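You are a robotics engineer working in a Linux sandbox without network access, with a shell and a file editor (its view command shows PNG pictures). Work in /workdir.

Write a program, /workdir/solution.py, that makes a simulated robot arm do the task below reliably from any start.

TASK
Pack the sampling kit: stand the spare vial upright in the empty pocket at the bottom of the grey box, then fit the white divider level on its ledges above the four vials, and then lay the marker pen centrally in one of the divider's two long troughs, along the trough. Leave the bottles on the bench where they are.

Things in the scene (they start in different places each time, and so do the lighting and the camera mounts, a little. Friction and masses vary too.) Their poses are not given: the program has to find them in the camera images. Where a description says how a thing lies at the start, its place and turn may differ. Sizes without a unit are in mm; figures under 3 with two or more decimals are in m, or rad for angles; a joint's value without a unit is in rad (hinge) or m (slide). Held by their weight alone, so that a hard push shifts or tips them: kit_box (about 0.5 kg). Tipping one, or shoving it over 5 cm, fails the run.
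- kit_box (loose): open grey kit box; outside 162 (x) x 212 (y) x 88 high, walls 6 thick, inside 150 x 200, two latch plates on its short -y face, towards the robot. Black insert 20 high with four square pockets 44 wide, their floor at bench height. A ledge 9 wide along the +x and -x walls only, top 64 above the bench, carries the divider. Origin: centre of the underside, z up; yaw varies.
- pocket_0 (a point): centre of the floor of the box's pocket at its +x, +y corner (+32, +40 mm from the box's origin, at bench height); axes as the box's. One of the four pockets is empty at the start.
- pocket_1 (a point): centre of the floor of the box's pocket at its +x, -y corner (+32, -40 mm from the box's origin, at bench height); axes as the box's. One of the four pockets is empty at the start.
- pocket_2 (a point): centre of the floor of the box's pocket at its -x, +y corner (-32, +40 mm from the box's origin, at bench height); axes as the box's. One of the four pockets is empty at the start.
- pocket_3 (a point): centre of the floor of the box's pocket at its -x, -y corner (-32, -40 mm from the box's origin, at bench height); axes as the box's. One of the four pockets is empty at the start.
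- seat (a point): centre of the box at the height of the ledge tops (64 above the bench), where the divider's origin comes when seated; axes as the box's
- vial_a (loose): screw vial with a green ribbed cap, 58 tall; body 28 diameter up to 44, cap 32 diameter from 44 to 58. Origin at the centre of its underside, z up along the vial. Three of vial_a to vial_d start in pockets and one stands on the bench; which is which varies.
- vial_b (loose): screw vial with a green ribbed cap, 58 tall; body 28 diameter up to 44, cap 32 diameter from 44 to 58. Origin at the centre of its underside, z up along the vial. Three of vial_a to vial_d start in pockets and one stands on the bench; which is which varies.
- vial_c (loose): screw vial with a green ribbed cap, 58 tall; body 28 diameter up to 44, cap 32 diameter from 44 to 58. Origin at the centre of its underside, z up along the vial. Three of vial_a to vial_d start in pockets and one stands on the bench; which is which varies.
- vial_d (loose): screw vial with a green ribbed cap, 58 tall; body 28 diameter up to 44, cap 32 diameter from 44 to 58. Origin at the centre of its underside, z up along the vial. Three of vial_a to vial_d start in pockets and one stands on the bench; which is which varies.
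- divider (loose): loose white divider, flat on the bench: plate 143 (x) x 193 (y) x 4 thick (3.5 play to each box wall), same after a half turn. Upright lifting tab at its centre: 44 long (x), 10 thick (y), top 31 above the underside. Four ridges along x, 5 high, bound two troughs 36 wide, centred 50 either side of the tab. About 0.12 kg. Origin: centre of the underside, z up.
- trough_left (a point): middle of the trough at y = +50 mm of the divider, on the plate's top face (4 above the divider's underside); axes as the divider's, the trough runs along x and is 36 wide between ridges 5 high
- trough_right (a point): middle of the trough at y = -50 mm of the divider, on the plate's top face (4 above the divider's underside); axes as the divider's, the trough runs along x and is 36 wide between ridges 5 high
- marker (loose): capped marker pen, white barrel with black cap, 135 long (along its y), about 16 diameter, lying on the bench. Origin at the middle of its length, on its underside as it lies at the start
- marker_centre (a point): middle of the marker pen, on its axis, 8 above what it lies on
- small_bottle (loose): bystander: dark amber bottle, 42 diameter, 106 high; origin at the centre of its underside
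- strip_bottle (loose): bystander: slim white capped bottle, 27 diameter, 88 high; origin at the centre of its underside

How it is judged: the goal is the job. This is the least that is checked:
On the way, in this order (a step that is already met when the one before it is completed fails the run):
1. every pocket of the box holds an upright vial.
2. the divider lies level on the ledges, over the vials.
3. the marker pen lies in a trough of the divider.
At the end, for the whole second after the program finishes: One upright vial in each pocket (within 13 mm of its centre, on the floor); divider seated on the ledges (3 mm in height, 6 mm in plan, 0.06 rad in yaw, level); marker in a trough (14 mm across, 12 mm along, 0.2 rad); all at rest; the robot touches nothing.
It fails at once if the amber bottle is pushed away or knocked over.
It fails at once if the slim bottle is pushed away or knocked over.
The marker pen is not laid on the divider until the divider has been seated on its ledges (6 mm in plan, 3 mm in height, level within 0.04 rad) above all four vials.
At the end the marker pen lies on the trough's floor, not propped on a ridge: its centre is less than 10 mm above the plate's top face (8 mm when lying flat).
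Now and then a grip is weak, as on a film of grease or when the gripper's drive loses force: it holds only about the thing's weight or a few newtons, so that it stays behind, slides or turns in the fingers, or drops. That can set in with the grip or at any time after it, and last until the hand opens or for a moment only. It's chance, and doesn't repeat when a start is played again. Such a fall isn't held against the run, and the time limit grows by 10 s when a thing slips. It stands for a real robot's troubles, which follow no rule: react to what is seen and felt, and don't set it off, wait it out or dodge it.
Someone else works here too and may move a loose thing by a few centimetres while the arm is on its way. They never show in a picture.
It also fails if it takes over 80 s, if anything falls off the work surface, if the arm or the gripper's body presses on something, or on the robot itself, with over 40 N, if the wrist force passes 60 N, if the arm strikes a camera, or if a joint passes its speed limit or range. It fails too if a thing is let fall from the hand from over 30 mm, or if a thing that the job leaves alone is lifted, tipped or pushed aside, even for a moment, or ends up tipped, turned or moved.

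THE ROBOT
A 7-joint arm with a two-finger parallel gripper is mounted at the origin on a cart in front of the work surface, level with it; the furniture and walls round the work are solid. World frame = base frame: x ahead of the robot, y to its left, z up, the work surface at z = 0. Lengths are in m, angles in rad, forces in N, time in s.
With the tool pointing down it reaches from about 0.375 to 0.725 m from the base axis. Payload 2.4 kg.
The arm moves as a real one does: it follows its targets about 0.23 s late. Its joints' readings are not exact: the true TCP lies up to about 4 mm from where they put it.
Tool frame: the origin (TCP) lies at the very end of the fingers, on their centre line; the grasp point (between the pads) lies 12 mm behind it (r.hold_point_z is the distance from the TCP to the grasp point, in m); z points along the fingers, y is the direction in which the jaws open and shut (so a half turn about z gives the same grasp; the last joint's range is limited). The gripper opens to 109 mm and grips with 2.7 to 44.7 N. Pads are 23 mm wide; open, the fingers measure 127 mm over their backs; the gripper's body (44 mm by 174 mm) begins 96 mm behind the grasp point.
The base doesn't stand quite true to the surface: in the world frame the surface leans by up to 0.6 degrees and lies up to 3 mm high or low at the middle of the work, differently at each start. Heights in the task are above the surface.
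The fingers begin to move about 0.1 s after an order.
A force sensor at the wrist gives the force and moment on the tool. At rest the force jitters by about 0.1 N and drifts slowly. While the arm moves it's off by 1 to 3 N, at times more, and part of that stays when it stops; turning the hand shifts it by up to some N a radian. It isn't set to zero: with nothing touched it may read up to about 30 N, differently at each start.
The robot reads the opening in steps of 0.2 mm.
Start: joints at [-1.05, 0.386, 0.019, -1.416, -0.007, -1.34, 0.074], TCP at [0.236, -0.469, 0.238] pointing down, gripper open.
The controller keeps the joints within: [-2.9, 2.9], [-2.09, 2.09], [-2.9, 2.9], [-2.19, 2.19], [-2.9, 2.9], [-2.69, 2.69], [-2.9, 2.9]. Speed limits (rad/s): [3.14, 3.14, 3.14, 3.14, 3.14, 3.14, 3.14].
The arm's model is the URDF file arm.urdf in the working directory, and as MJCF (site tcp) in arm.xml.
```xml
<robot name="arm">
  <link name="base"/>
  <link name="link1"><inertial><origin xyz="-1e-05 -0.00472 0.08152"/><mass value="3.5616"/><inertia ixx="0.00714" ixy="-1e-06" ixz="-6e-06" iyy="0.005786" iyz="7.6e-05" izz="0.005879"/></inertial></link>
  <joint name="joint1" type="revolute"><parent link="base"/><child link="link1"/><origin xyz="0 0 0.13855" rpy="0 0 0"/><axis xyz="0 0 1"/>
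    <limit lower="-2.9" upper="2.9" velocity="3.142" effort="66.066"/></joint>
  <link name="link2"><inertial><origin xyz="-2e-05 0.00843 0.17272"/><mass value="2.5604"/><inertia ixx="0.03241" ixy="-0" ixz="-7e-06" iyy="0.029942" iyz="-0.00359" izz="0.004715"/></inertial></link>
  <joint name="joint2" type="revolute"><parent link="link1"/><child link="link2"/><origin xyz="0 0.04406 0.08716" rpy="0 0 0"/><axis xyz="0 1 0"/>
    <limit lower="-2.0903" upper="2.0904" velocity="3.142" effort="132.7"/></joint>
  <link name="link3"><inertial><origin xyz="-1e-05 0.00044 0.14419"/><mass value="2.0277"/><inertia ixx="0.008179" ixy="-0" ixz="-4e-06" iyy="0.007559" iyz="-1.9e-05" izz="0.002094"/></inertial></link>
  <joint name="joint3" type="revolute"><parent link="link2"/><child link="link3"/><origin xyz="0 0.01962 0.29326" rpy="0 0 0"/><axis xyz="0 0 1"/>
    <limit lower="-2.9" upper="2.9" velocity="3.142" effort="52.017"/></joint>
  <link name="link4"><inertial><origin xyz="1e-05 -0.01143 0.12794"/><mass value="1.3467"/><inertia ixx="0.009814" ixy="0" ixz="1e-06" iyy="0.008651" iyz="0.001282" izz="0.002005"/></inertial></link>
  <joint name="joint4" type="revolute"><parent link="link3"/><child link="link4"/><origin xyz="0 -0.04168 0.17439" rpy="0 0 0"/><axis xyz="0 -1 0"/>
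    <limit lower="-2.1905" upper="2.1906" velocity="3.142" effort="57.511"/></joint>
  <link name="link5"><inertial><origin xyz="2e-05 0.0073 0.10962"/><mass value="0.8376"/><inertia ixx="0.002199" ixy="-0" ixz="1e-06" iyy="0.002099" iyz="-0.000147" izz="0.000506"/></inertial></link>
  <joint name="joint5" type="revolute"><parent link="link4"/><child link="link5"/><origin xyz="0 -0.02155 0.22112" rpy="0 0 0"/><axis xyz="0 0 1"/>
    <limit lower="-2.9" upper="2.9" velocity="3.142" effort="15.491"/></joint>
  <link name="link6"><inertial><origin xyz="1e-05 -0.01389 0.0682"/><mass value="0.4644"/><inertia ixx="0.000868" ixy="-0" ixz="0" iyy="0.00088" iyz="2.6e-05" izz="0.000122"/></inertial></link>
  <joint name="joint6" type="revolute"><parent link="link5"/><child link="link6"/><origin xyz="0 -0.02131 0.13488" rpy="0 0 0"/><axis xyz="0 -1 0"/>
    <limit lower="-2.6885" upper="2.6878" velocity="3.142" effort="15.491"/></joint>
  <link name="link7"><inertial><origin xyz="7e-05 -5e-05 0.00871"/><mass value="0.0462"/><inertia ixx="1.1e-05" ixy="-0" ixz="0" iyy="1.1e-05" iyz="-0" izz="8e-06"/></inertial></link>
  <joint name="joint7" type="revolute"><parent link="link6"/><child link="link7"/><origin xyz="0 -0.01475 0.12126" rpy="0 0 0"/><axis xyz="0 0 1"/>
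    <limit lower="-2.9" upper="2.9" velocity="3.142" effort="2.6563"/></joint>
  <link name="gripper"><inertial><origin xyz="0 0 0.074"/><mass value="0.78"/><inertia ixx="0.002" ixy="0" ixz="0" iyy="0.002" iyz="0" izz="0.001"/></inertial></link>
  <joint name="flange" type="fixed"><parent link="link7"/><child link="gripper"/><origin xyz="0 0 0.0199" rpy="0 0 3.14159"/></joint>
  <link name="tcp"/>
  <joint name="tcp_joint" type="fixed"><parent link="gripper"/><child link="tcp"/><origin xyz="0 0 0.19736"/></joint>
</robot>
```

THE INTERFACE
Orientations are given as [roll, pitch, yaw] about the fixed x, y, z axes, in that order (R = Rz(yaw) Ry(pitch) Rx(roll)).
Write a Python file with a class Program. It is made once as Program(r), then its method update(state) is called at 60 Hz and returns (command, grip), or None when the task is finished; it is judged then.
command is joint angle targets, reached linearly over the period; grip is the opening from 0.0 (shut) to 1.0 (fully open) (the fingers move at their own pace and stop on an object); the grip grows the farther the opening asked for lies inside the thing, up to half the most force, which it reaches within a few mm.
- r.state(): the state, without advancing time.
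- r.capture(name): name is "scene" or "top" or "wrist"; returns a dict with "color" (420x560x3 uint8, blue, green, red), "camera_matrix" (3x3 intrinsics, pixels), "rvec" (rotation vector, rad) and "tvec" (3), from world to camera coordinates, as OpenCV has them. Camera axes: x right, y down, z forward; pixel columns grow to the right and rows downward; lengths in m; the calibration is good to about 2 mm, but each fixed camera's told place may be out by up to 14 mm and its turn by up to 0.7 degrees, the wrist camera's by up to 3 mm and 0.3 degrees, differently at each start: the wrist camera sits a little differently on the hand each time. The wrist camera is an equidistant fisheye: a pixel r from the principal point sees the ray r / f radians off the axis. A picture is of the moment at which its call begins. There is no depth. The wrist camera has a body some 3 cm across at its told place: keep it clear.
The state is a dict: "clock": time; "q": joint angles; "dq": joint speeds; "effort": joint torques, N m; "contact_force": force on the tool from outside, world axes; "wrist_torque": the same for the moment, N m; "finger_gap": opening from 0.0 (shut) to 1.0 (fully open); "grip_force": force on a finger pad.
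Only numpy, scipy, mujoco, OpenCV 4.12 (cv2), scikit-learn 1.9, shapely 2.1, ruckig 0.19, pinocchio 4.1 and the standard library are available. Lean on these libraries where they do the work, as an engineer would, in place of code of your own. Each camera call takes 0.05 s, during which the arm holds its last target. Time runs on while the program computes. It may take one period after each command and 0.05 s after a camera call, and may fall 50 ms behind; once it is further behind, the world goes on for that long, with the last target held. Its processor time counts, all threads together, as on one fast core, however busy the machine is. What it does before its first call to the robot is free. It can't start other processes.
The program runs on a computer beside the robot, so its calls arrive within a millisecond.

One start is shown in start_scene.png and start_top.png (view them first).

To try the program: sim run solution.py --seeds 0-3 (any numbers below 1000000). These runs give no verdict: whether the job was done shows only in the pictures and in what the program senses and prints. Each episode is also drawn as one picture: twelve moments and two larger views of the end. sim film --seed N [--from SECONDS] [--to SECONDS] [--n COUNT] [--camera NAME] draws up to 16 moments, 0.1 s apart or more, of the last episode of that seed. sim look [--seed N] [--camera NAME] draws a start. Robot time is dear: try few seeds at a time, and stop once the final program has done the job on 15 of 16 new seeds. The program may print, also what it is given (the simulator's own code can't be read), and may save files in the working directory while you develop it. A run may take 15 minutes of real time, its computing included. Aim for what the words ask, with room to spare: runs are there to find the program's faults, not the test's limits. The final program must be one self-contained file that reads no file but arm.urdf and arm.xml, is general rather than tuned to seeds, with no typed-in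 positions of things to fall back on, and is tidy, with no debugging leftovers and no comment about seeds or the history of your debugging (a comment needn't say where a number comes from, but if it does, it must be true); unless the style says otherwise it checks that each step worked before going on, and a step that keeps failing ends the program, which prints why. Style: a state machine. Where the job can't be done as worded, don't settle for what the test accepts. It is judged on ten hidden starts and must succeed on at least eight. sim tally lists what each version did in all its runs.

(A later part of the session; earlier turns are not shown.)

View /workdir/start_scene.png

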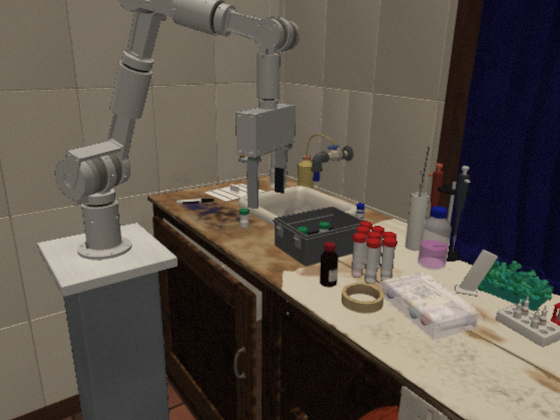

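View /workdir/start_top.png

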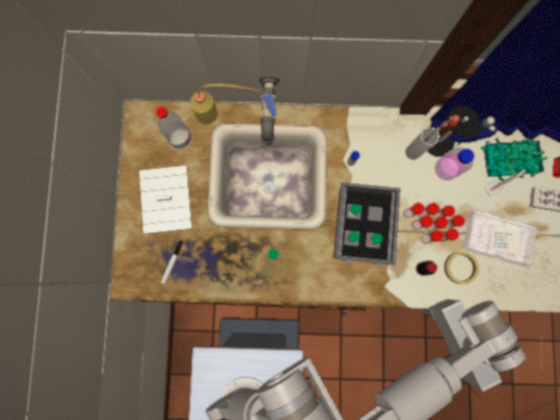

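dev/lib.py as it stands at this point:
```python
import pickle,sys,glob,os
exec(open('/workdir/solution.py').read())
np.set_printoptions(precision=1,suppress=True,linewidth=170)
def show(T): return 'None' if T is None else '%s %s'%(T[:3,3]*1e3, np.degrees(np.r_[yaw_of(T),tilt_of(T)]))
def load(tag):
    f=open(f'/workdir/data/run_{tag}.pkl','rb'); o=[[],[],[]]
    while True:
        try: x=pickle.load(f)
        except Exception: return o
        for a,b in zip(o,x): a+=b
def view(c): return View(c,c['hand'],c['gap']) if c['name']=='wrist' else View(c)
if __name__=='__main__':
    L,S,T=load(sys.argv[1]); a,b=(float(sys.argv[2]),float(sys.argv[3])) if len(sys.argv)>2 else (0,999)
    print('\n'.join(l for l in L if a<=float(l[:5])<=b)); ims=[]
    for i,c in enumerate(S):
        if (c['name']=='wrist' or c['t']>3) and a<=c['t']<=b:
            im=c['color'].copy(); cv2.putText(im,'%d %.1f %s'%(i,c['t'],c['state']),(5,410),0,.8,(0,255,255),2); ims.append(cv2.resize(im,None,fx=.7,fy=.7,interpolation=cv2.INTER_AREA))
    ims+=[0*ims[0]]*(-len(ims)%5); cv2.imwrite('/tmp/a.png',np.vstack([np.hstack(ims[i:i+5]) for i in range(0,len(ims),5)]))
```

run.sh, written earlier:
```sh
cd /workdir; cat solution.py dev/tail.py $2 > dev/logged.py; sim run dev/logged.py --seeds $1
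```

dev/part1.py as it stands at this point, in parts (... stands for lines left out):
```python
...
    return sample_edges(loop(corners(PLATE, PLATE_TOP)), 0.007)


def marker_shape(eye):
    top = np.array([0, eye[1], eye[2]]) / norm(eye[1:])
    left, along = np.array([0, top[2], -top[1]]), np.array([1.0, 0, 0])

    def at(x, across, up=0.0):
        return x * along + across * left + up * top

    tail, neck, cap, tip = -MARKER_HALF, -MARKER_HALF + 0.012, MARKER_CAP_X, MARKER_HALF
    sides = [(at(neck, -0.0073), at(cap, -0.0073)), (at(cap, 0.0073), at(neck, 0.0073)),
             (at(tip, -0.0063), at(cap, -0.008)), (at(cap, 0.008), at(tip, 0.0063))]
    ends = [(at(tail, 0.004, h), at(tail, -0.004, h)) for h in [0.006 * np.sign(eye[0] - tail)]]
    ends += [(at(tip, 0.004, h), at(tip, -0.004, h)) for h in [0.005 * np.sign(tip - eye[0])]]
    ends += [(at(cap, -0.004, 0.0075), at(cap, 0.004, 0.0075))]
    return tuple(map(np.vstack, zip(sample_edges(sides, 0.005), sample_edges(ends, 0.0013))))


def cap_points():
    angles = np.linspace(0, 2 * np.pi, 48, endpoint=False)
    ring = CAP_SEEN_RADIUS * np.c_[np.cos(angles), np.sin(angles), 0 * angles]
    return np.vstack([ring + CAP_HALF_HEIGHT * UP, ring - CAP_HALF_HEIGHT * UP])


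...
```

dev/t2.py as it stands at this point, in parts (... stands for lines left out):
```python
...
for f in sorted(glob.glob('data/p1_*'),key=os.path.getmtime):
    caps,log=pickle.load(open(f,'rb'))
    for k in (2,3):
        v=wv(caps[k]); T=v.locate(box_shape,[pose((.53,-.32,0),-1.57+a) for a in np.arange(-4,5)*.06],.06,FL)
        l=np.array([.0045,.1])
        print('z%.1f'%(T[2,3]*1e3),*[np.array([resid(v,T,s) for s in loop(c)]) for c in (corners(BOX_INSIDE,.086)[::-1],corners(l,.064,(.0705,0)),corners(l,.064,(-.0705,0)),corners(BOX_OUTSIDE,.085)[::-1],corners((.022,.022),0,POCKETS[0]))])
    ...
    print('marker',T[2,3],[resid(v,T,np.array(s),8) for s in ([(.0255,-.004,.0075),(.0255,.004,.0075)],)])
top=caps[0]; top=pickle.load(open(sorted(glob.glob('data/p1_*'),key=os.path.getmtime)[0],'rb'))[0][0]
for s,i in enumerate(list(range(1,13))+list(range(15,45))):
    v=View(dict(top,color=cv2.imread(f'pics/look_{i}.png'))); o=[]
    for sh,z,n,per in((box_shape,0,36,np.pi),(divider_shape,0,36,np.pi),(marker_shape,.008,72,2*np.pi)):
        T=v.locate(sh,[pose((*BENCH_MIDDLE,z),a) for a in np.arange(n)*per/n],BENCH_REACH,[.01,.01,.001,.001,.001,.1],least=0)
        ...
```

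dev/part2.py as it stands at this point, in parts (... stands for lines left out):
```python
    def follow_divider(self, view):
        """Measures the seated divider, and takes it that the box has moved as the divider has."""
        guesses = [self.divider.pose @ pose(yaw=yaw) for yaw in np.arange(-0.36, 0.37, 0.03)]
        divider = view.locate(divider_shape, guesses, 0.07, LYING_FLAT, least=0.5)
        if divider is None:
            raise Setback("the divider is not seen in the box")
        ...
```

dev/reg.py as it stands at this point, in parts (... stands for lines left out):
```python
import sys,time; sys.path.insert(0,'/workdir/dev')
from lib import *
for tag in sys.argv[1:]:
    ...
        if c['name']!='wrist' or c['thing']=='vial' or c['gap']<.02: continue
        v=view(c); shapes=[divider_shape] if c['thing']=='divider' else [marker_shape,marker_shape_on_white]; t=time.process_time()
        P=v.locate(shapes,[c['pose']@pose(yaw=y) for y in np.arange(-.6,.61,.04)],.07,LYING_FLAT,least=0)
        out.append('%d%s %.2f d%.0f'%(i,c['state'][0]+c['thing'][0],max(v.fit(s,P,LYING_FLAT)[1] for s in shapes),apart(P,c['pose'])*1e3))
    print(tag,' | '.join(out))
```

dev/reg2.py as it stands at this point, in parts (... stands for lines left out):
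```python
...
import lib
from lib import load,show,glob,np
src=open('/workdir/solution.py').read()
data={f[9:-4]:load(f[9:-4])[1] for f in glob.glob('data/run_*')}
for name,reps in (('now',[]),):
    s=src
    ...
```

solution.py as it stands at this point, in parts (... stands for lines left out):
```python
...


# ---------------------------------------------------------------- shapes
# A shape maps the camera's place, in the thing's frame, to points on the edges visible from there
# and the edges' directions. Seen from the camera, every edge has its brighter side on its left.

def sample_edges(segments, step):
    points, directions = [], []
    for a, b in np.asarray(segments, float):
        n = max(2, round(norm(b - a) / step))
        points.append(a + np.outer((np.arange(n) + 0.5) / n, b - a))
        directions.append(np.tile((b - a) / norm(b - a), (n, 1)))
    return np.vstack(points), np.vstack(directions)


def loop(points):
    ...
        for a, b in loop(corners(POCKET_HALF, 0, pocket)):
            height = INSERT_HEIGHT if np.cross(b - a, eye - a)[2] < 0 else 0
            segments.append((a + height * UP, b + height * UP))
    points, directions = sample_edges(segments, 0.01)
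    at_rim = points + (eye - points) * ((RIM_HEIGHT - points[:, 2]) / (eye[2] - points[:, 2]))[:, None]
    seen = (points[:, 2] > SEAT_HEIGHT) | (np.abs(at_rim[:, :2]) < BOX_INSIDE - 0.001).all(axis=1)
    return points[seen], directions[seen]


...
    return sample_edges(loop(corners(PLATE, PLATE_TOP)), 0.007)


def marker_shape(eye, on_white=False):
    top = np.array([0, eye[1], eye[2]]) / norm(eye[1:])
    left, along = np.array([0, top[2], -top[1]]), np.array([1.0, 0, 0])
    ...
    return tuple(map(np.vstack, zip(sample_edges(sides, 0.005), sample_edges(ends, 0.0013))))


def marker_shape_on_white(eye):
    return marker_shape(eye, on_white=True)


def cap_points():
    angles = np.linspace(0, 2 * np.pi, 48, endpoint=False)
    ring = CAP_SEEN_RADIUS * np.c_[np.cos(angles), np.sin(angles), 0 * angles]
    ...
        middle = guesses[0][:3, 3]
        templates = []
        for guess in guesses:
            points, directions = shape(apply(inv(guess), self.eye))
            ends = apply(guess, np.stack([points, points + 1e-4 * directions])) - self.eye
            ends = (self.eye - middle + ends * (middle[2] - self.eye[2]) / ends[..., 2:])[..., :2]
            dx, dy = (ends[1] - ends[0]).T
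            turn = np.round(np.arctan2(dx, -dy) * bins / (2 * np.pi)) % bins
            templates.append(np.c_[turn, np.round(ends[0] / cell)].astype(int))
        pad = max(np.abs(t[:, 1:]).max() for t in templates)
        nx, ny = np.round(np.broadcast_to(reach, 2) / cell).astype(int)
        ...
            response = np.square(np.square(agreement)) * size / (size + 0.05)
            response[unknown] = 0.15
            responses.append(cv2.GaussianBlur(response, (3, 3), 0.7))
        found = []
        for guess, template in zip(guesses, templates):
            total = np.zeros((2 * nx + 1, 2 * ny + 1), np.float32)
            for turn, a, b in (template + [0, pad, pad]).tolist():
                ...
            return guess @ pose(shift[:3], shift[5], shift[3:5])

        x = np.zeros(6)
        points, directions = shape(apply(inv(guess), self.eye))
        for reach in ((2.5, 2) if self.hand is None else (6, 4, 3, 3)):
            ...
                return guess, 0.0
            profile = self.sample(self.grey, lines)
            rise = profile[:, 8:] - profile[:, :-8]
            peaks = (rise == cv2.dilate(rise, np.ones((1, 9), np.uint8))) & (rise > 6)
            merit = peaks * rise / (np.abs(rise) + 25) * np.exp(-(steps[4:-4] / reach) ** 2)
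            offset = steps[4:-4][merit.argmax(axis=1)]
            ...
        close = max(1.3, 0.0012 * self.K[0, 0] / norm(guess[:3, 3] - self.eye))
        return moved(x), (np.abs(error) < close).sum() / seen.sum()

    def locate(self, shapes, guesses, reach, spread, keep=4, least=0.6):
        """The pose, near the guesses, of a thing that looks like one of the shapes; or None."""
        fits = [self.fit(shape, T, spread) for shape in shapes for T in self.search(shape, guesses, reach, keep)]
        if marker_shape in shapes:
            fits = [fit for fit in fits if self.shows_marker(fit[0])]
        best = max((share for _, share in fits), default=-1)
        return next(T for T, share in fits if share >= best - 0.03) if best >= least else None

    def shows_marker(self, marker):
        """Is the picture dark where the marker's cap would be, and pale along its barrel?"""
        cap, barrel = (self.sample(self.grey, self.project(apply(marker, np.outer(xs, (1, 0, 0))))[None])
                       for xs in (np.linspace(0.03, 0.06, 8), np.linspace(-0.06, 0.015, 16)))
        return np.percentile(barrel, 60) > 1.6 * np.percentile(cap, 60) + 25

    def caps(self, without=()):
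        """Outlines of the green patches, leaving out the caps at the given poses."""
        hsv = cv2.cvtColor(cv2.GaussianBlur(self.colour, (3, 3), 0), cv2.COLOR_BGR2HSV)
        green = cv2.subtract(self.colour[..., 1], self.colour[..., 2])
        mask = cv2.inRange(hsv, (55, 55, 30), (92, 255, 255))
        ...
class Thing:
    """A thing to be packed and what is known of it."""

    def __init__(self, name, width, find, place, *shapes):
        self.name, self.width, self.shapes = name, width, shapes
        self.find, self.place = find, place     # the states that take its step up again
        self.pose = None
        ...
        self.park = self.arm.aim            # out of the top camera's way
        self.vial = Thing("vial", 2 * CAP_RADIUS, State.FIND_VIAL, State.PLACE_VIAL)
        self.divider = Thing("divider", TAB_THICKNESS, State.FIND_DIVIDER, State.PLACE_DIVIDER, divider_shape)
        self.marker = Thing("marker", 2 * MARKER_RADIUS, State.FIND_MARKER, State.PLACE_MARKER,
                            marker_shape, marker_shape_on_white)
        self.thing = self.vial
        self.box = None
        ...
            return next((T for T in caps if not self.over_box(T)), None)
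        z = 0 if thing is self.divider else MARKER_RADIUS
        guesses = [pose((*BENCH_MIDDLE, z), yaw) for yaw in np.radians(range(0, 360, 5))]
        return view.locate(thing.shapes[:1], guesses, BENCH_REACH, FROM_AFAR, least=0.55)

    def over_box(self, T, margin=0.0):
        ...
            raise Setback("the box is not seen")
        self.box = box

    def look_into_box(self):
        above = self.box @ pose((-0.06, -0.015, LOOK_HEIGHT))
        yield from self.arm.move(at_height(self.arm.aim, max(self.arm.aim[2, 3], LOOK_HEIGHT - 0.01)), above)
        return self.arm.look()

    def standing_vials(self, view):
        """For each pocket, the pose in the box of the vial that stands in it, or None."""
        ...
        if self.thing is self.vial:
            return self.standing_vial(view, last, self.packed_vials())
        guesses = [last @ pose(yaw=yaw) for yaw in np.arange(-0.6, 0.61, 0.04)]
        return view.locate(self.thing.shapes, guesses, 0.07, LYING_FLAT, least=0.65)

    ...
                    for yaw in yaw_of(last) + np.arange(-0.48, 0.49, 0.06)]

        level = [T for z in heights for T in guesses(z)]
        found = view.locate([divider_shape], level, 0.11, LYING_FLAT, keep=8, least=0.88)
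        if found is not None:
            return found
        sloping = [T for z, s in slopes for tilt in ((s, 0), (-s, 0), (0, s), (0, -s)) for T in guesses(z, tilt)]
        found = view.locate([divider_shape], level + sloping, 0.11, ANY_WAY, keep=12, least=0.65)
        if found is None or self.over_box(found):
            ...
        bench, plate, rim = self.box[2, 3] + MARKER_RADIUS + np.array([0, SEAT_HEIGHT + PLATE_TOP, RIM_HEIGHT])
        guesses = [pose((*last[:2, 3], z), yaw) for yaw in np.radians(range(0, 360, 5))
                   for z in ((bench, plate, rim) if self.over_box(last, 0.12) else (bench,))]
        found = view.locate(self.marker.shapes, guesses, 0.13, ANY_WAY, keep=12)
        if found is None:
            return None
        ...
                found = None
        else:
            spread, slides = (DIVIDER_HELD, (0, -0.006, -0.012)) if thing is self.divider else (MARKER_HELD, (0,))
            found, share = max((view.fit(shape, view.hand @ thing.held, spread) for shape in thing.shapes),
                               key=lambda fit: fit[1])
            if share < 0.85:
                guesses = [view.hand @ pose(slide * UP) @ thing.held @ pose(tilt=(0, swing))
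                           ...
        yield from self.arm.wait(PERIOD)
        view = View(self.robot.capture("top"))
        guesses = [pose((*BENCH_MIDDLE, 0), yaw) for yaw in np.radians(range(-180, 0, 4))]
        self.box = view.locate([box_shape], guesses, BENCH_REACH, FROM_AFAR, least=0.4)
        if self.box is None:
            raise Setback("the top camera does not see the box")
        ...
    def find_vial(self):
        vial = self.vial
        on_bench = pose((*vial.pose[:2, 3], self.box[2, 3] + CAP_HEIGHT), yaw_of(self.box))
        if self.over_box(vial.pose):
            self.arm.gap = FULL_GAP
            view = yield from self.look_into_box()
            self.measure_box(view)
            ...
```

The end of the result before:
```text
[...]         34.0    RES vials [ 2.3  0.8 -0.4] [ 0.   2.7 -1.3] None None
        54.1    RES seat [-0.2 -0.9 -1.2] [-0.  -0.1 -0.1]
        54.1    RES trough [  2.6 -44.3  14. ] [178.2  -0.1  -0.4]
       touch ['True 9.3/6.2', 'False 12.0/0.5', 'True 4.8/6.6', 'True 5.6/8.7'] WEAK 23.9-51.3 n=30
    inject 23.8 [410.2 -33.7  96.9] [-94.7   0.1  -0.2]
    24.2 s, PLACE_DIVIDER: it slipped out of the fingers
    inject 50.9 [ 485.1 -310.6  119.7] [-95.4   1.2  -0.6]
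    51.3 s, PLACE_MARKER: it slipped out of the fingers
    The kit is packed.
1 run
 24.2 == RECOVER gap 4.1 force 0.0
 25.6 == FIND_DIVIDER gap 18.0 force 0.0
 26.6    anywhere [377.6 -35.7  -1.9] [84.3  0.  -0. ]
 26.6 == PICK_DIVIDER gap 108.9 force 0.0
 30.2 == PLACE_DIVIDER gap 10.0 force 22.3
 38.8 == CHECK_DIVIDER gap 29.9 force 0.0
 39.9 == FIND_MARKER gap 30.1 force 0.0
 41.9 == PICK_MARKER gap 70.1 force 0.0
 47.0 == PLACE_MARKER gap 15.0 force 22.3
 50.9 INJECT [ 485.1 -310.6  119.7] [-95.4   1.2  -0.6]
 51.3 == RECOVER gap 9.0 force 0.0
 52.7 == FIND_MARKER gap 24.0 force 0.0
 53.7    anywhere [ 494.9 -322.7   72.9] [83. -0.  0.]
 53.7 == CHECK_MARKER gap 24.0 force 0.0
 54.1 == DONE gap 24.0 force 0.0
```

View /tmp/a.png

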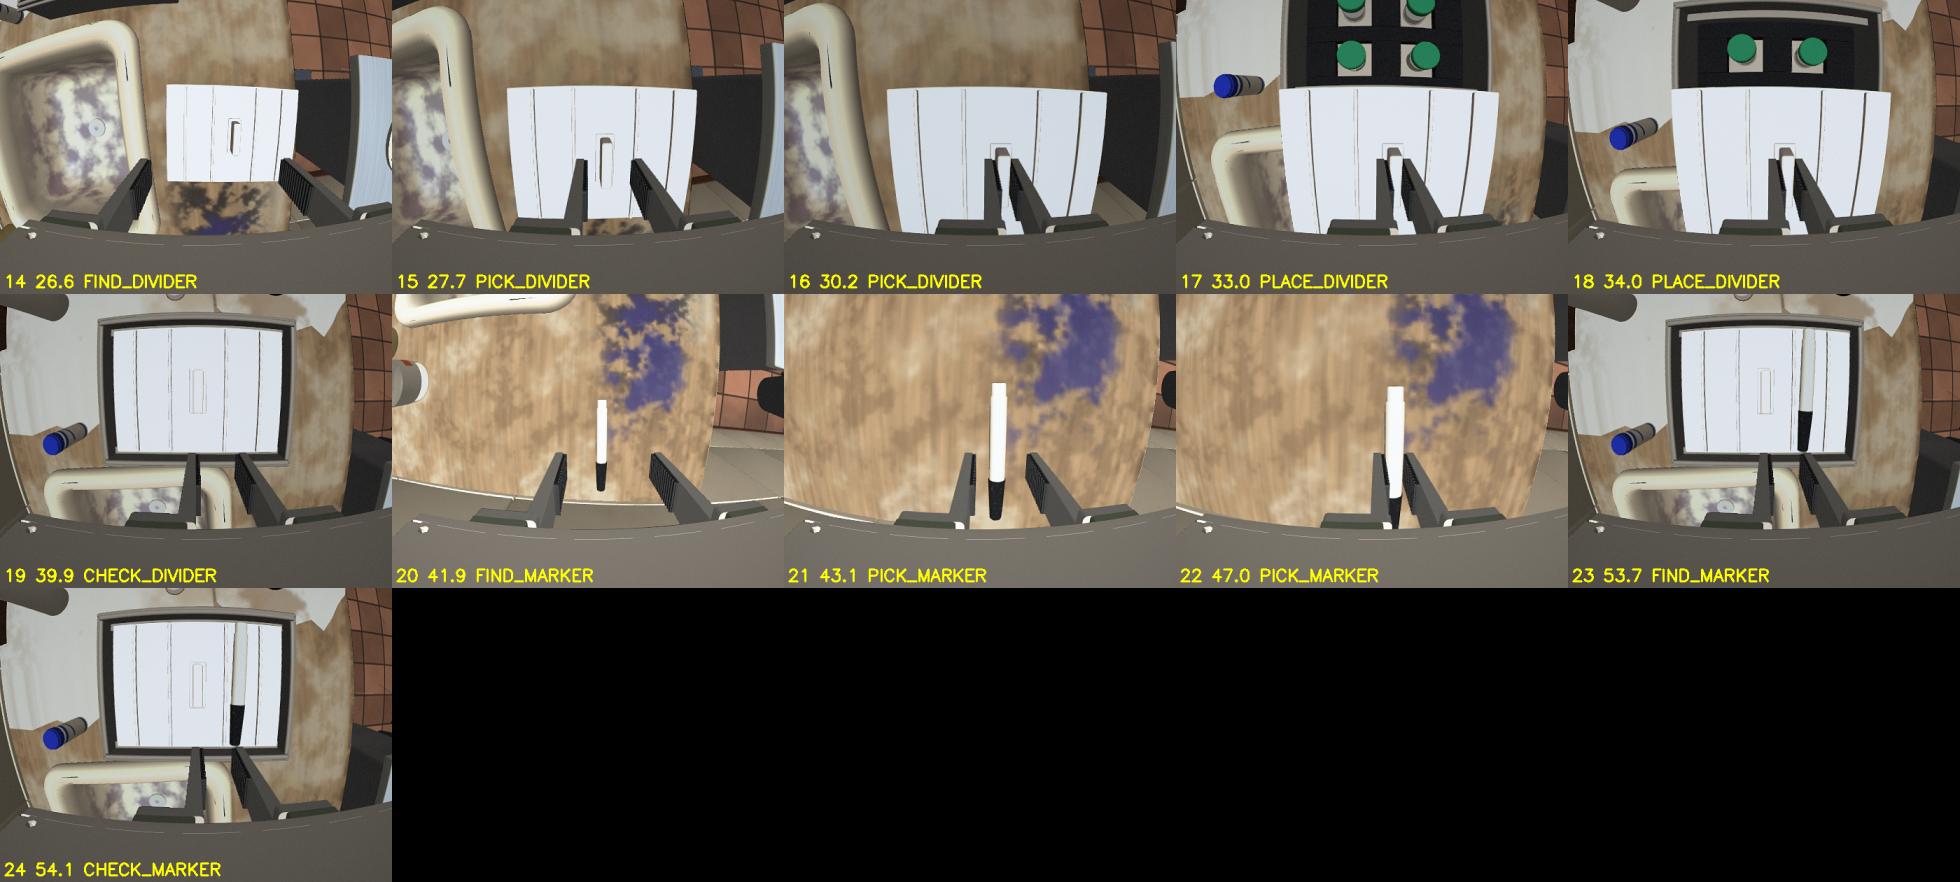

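```bash
cd /workdir; cat > dev/rim.py <<'E'

def _fault(s,st,out):
    if not hasattr(s,'until') and s.state.name=='PLACE_MARKER' and (inv(s.box)@s.arm.hand)[0,3]>-0.08:
        s.until=st['clock']+0.14; s.fgap=(s.arm.opening+0.003)/.109; print('inject',round(st['clock'],1),show(s.arm.hand))
    return (out[0],s.fgap) if st['clock']<getattr(s,'until',0) else out
Program.fault=_fault
E
bash dev/run.sh 8 dev/rim.py; python3 dev/lib.py $(grep tag /tmp/out.txt | awk '{print $2}') 39 99
```

View /tmp/a.png

```text
seed 8: ran (65.2 s, 1.7 s of it while the program computed)
  peaks : {'wrist_N': 12.93, 'joint_speed': 0.54}; upsets: ['divider was moved 16 mm at 16.3 s']
    tag -0.152
        25.2    RES vials [ 2.5  0.3 -2. ] [ 1.7 -3.1 -2. ] None None
        30.9    RES seat [-0.3 -0.5 -2. ] [ 0.1  0.2 -0.1]
        60.6    RES trough [-27.9 -54.   26.1] [178.    0.3  10.5]
       touch ['True 10.6/4.8', 'False 12.0/0.3', 'True 5.1/6.9', 'True 7.7/13.4'] WEAK 41.3-41.5 n=15
    inject 41.1 [ 448.1 -237.9  122.1] [-97.5  -0.3  -0. ]
    41.5 s, PLACE_MARKER: it slipped out of the fingers
    47.1 s, PICK_MARKER: it is not seen from close by
    52.7 s, PICK_MARKER: it is not seen from close by
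    58.2 s, PICK_MARKER: it is not seen from close by
    63.9 s, PICK_MARKER: it is not seen from close by
    Stopped: packing the marker keeps failing, for the reasons above.
1 run
 41.5 == RECOVER gap 9.0 force 0.0
 42.9 == FIND_MARKER gap 24.0 force 0.0
 43.9 shot 19 wrist [ 528.  -268.   147.1] [-97.6  -0.3  -0. ]
 43.9    anywhere [ 484.3 -295.1   90.1] [80.4 10.1 -1.7]
 43.9    RES trough [-27.6 -54.   26.1] [178.    0.3  10.5]
 43.9 == PICK_MARKER gap 24.0 force 0.0
 46.1 shot 20 wrist [ 484.5 -294.3  116.1] [-99.6  10.1  -1.7]
 46.1    rest [ 493.3 -328.8   89.6] [80.2 10.1 -1.7]
 47.1 shot 21 wrist [ 492.7 -328.1  114.7] [-100.    10.1   -1.8]
 47.1    rest None
 47.1 == RECOVER gap 27.9 force 0.0
 48.3 == FIND_MARKER gap 27.9 force 0.0
 49.5 shot 22 wrist [ 528.  -268.   146.9] [-97.7  -0.2   0. ]
 49.5    anywhere [ 484.3 -294.3   90.2] [80.2 10.2 -1.7]
 49.5    RES trough [-28.3 -54.1  26.2] [177.9   0.4  10.6]
 49.5 == PICK_MARKER gap 27.9 force 0.0
 51.7 shot 23 wrist [ 484.5 -293.5  116.1] [-99.8  10.1  -1.7]
 51.7    rest [ 493.1 -328.8   88.9] [80.4 10.2 -1.7]
 52.7 shot 24 wrist [ 492.5 -328.   114.2] [-99.8  10.2  -1.7]
 52.7    rest None
 52.7 == RECOVER gap 27.9 force 0.0
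 53.9 == FIND_MARKER gap 27.9 force 0.0
 55.0 shot 25 wrist [ 528.  -268.   146.9] [-97.7  -0.2   0. ]
 55.0    anywhere [ 484.  -298.2   89.7] [80.   9.7 -1.7]
 55.0    RES trough [-24.3 -53.9  25.7] [177.7   0.4  10.1]
 55.0 == PICK_MARKER gap 27.9 force 0.0
 57.3 shot 26 wrist [ 484.2 -297.5  115.6] [-100.     9.7   -1.7]
 57.3    rest [ 493.3 -328.8   89.5] [80.7  9.7 -1.7]
 58.2 shot 27 wrist [ 492.8 -328.   114.5] [-99.4   9.8  -1.6]
 58.2    rest None
 58.2 == RECOVER gap 27.9 force 0.0
 59.5 == FIND_MARKER gap 27.9 force 0.0
 60.6 shot 28 wrist [ 528.  -268.   146.9] [-97.7  -0.2   0. ]
 60.6    anywhere [ 484.4 -294.7   90.1] [80.3 10.1 -1.7]
 60.6    RES trough [-27.9 -54.   26.1] [178.    0.3  10.5]
 60.6 == PICK_MARKER gap 27.9 force 0.0
 62.9 shot 29 wrist [ 484.6 -293.9  116.1] [-99.7  10.1  -1.7]
 62.9    rest [ 493.2 -328.9   89.1] [80.3 10.1 -1.7]
 63.9 shot 30 wrist [ 492.6 -328.3  114.3] [-99.9  10.1  -1.7]
 63.9    rest None
 63.9 == FAILED gap 27.9 force 0.0
```

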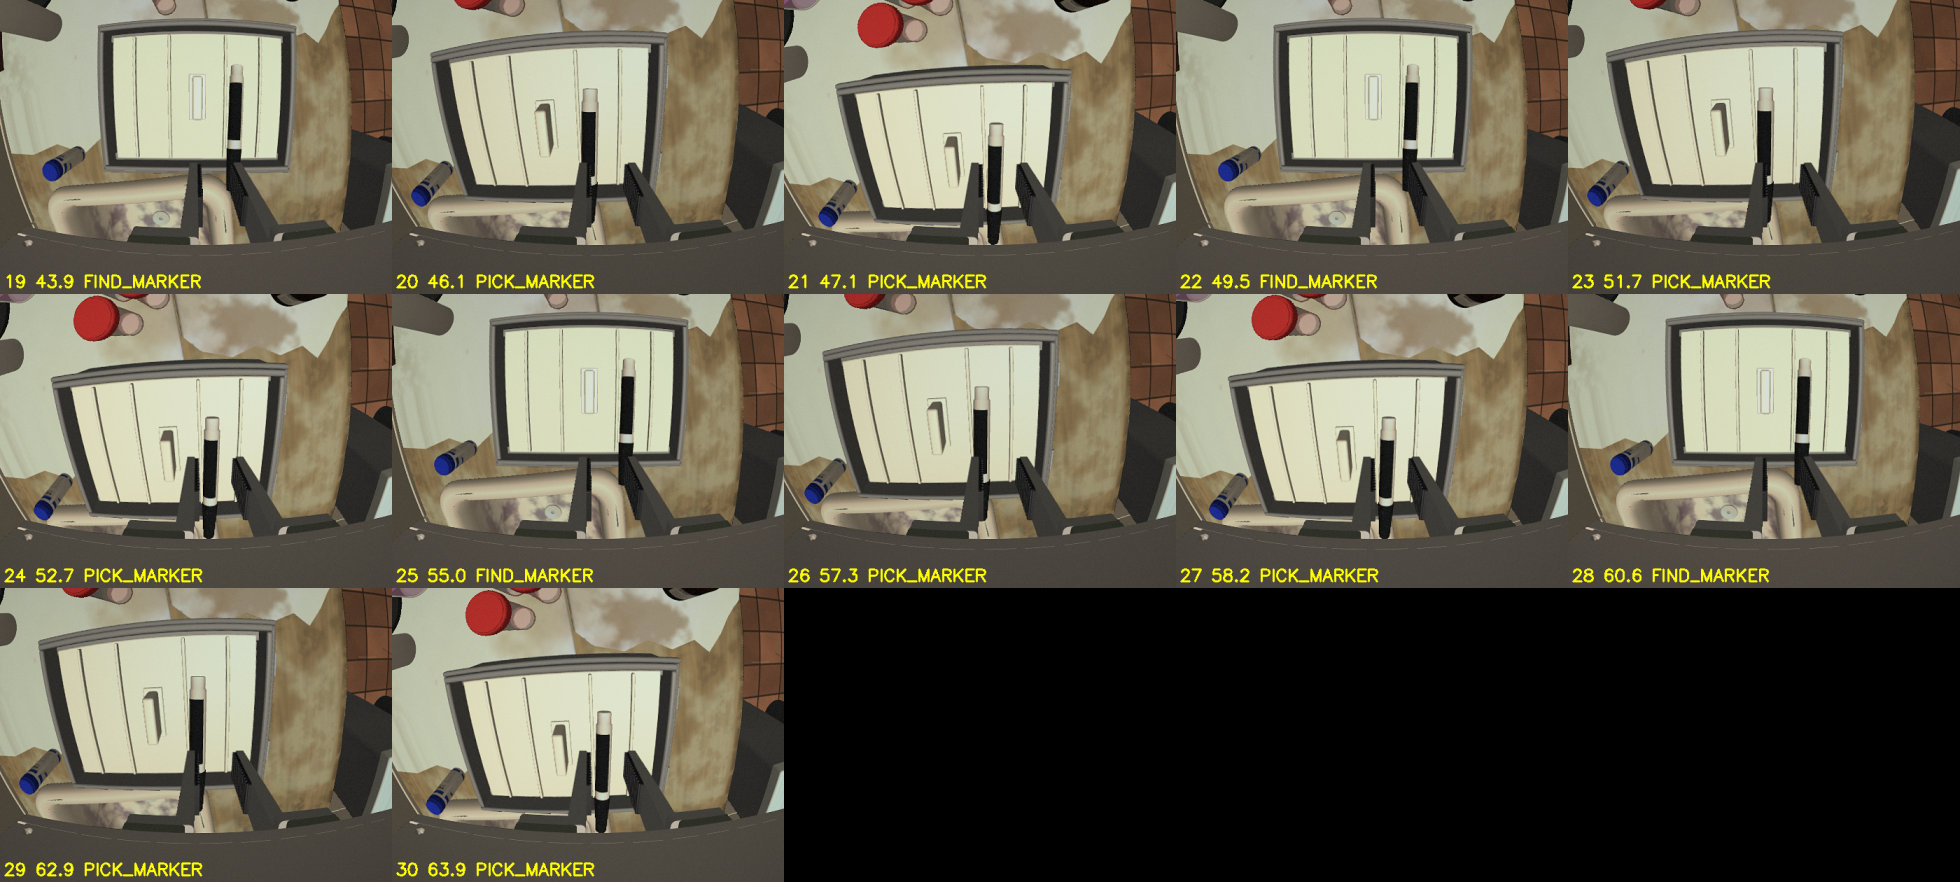

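```bash
cd /workdir; python3 - <<'E'
exec(open('dev/ed.py').read())
rep('''# A shape maps the camera's place, in the thing's frame, to points on the edges visible from there
# and the edges' directions. Seen from the camera, every edge has its brighter side on its left.

def sample_edges(segments, step):''','''# A shape maps the camera's place, in the thing's frame, to points on the edges visible from there,
# the edges' directions, and flags. Seen from the camera an edge has its brighter side on its left,
# unless it is flagged as going either way.

def sample_edges(segments, step, either_way=False):''')
rep("    return np.vstack(points), np.vstack(directions)\n","    points = np.vstack(points)\n    return points, np.vstack(directions), np.full(len(points), either_way)\n")
rep("    points, directions = sample_edges(segments, 0.01)","    points, directions, either_way = sample_edges(segments, 0.01)")
rep("return points[seen], directions[seen]","return points[seen], directions[seen], either_way[seen]")
a=s.index('def marker_shape(eye'); b=s.index('def cap_points')
rep(s[a:b],'''def marker_shape(eye):
    top = np.array([0, eye[1], eye[2]]) / norm(eye[1:])
    left, along = np.array([0, top[2], -top[1]]), np.array([1.0, 0, 0])

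    def at(x, across, up=0.0):
        return x * along + across * left + up * top

    tail, neck, cap, tip = -MARKER_HALF, -MARKER_HALF + 0.012, MARKER_CAP_X, MARKER_HALF
    tail_up, tip_up = 0.006 * np.sign(eye[0] - tail), 0.005 * np.sign(tip - eye[0])
    barrel = [(at(neck, y), at(cap, y)) for y in (-0.0072, 0.0072)]
    cap_sides = [(at(tip, -0.0063), at(cap, -0.008)), (at(cap, 0.008), at(tip, 0.0063))]
    ends = [(at(tail, 0.004, tail_up), at(tail, -0.004, tail_up)),
            (at(tip, 0.004, tip_up), at(tip, -0.004, tip_up)),
            (at(cap, -0.004, 0.0075), at(cap, 0.004, 0.0075))]
    # The barrel is paler than the bench but darker than the divider, and has a black label on one side.
    parts = sample_edges(barrel, 0.005, either_way=True), sample_edges(cap_sides, 0.005), sample_edges(ends, 0.0013)
    return tuple(map(np.concatenate, zip(*parts)))


''')
rep("points, directions = shape(","points, directions, either_way = shape(")
rep("np.c_[turn, np.round","np.c_[turn + bins * either_way, np.round")
rep('''        found = []
        for guess, template''','''        responses += [np.maximum(responses[k], responses[k - bins // 2]) for k in range(bins)]
        found = []
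        for guess, template''')
rep('''            peaks = (rise ==''','''            rise[either_way] = np.abs(rise[either_way])
            peaks = (rise ==''')
rep('''    def locate(self, shapes, guesses, reach, spread, keep=4, least=0.6):
        """The pose, near the guesses, of a thing that looks like one of the shapes; or None."""
        fits = [self.fit(shape, T, spread) for shape in shapes for T in self.search(shape, guesses, reach, keep)]
        if marker_shape in shapes:''','''    def locate(self, shape, guesses, reach, spread, keep=6, least=0.6):
        """The shape's pose near the guesses; None unless a share of at least `least` of it is found."""
        fits = [self.fit(shape, T, spread) for T in self.search(shape, guesses, reach, keep)]
        if shape is marker_shape:''')
a=s.index('    def shows_marker'); b=s.index('    def caps(')
rep(s[a:b],'''    def shows_marker(self, marker):
        """Is the picture dark along the marker's cap, and pale at both ends of its barrel?"""
        cap, collar, tail = (self.project(apply(marker, np.outer(np.linspace(*xs, 8), (1, 0, 0))) + 0.007 * UP)[None]
                             for xs in ((0.03, 0.06), (0.014, 0.022), (-0.064, -0.054)))
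        pale = 1.6 * np.percentile(self.sample(self.grey, cap), 60) + 25
        return all(self.sample(self.grey, end).max() > pale or self.sample(self.hidden, end).any()
                   for end in (collar, tail))

''')
rep("locate([box_shape],","locate(box_shape,"); rep("locate([divider_shape],","locate(divider_shape,")
rep("find, place, *shapes):\n        self.name, self.width, self.shapes = name, width, shapes","find, place, shape=None):\n        self.name, self.width, self.shape = name, width, shape")
rep("State.PLACE_MARKER,\n                            marker_shape, marker_shape_on_white)","State.PLACE_MARKER, marker_shape)")
rep('''max((view.fit(shape, view.hand @ thing.held, spread) for shape in thing.shapes),
                               key=lambda fit: fit[1])''','view.fit(thing.shape, view.hand @ thing.held, spread)')
rep("thing.shapes[:1]","thing.shape"); rep("self.marker.shapes","marker_shape"); rep("thing.shapes","thing.shape")
rep('''    def look_into_box(self):
        above = self.box @ pose((-0.06, -0.015, LOOK_HEIGHT))
''','''    def look_into_box(self):
        if self.arm.aim[2, 3] > OVER_RIM:
            self.arm.gap = FULL_GAP
        above = self.box @ pose((-0.06, -0.015, LOOK_HEIGHT))
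''')
rep('''        if self.over_box(vial.pose):
            self.arm.gap = FULL_GAP
''','''        if self.over_box(vial.pose):
''')
E
cat > dev/reg3.py <<'E'
import sys,time; sys.path.insert(0,'/workdir/dev')
from lib import *
for f in sorted(glob.glob('data/run_*')):
    tag=f[9:-4]; S=load(tag)[1]; out=[]
    for i,c in enumerate(S):
        if c['name']!='wrist' or c['thing']!='marker': continue
        P=Program.__new__(Program); P.box=c['box']; P.vial=P.divider=None; P.thing=P.marker=Thing('m',0,0,0,marker_shape); P.thing.pose=c['pose']; P.thing.held=c['held']; v=view(c)
        if c['gap']<.02:
            ok=P.in_hand(v); out.append('%dH%s %.0f,%.0f'%(i,'' if ok else 'NONE',norm((P.thing.held-c['held'])[:3,3])*1e3,57*(P.thing.held-c['held'])[2,0])); continue
        a,b=P.at_rest(v),P.fallen_marker(v)
        out.append('%d%s %s/%s'%(i,c['state'][0],'None' if a is None else '%.2f d%.0f'%(v.fit(marker_shape,a,LYING_FLAT)[1],apart(a,c['pose'])*1e3),'None' if b is None else '%.0f'%(apart(b,c['pose'] if a is None else a)*1e3)))
        if tag=='-0.152' and i>18: print('    ',i,show(a),show(b))
    print(tag,' | '.join(out))
top=load('4.229')[1][0]
class R:
    def state(s): return dict(q=np.array([-1.05,0.386,0.019,-1.416,-0.007,-1.34,0.074]),finger_gap=1)
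    def capture(s,n): return dict(top,color=s.im)
ims=[]
for s,i in enumerate(list(range(1,13))+list(range(15,93))):
    r=R(); r.im=cv2.imread(f'pics/look_{i}.png'); P=Program(r)
    try: list(P.survey())
    except Setback as e: print(s,'FAIL',e); ims.append(np.zeros((40,170,3),np.uint8)); continue
    v=View(r.capture(0)); y,x=np.mgrid[-20:20,-85:85]*.001; ims.append(v.sample(v.colour,v.project(apply(P.marker.pose,np.dstack([x,y,0*x])))))
cv2.imwrite('/tmp/a.png',np.vstack([np.hstack(ims[i:i+9]) for i in range(0,90,9)]))
E
python3 -m pyflakes solution.py; OMP_NUM_THREADS=1 python3 dev/reg3.py
```

View /tmp/a.png

```text
     19 [ 506.4 -306.9  127.7] [84.1 -0.   0. ] None
     20 [ 500.5 -293.4   90.3] [78.4 10.1 -1.7] None
     21 [ 499.4 -289.7   83.5] [79.6 10.1 -1.7] [ 500.  -289.6   90.7] [80.3 10.6 -1.8]
     22 [ 498.9 -292.7   84.3] [80.8 10.1 -1.7] None
     23 [ 500.8 -293.9   90.3] [78.3 10.2 -1.7] None
     24 [ 499.3 -289.8   83.9] [79.8 10.1 -1.7] [ 499.8 -290.7   90.5] [80.2 10.4 -1.8]
     25 [ 498.9 -292.6   84. ] [80.8 10.2 -1.7] None
     26 [ 499.2 -293.6   91.2] [80.2  9.7 -1.7] None
     27 [ 500.5 -290.1   83.5] [80.4  9.7 -1.7] [ 499.9 -290.6   90.5] [80.3 10.5 -1.8]
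     28 [ 499.1 -293.2   85.6] [80.9  9.7 -1.7] None
     29 [ 499.2 -293.6   91.7] [80.3 10.1 -1.7] None
     30 [ 499.3 -289.9   83.7] [79.7 10.1 -1.7] [ 499.9 -290.9   90.8] [80.2 10.7 -1.8]
-0.152 16F 1.00 d10/1 | 17P 1.00 d0/1 | 18H 0,0 | 19F 0.72 d29/None | 20P 1.00 d16/None | 21P 0.85 d39/1 | 22F 0.89 d36/None | 23P 1.00 d16/None | 24P 0.78 d39/1 | 25F 0.89 d37/None | 26P 1.00 d16/None | 27P 0.95 d39/1 | 28F 0.91 d36/None | 29P 1.00 d15/None | 30P 0.89 d39/1
-0.316 22F 1.00 d16/0 | 23P 1.00 d1/0 | 24H 2,0 | 25H 0,0 | 26F None/40 | 27P 1.00 d4/0 | 28H 1,0 | 29H 0,0 | 30H 0,-0 | 31C 1.00 d1/1
-2.469 18F 1.00 d6/0 | 19P 1.00 d1/0 | 20H 3,0 | 21H 0,0 | 22H 0,-0 | 23C 1.00 d2/1
-3.437 18F 1.00 d15/1 | 19F 1.00 d15/1 | 20P 1.00 d1/0 | 21H 0,-0 | 22H 0,0 | 23H 0,-0 | 24C 0.97 d2/0
-9.564 29F 1.00 d8/0 | 30P 1.00 d1/0 | 31H 1,0 | 32H 0,0 | 33H 0,0 | 34C 1.00 d1/4
1.638 16F 0.91 d15/1 | 17P 1.00 d1/1 | 18H 0,0 | 19H 0,0 | 20C 1.00 d2/4
1.849 16F 1.00 d18/1 | 17F 0.97 d21/1 | 18P 0.88 d1/1 | 19H 1,0 | 20H 0,0 | 21C 1.00 d1/3
1.904 20F 1.00 d7/0 | 21P 1.00 d1/1 | 22H 2,0 | 23F None/6 | 24C 1.00 d1/1
1.971 16F 1.00 d20/0 | 17P 1.00 d1/0 | 18H 2,0 | 19H 1,0 | 20C 1.00 d1/4
10.120 16F 0.93 d15/1 | 17P 1.00 d1/2 | 18H 1,0 | 19H 0,0 | 20C 1.00 d2/4
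2.284 20F 1.00 d5/0 | 21P 1.00 d1/1 | 22H 0,0 | 23H 1,0 | 24H 1,-0 | 25C 1.00 d2/1
3.531 16F 1.00 d28/0 | 17P 1.00 d0/1 | 18H 3,0 | 19H 1,0 | 20C 0.95 d1/2
3.854 28F 1.00 d14/0 | 29P 1.00 d1/1 | 30H 1,0 | 31H 0,0 | 32H 0,0 | 33C 1.00 d1/4
4.229 18F 1.00 d15/1 | 19P 1.00 d2/0 | 20H 2,0 | 21H 0,-0 | 22H 1,-0 | 23C 0.85 d1/2 | 24F 1.00 d4/1 | 25C 1.00 d2/1
8.516 16F 1.00 d17/0 | 17P 1.00 d1/1 | 18H 0,0 | 19H 0,0 | 20C 1.00 d1/4
8.720 16F 1.00 d7/0 | 17P 1.00 d1/1 | 18H 1,0 | 19H 0,0 | 20C 1.00 d2/4
9.879 16F 1.00 d27/0 | 17P 0.97 d1/0 | 18H 1,0 | 19H 0,0 | 20C 1.00 d1/4
```

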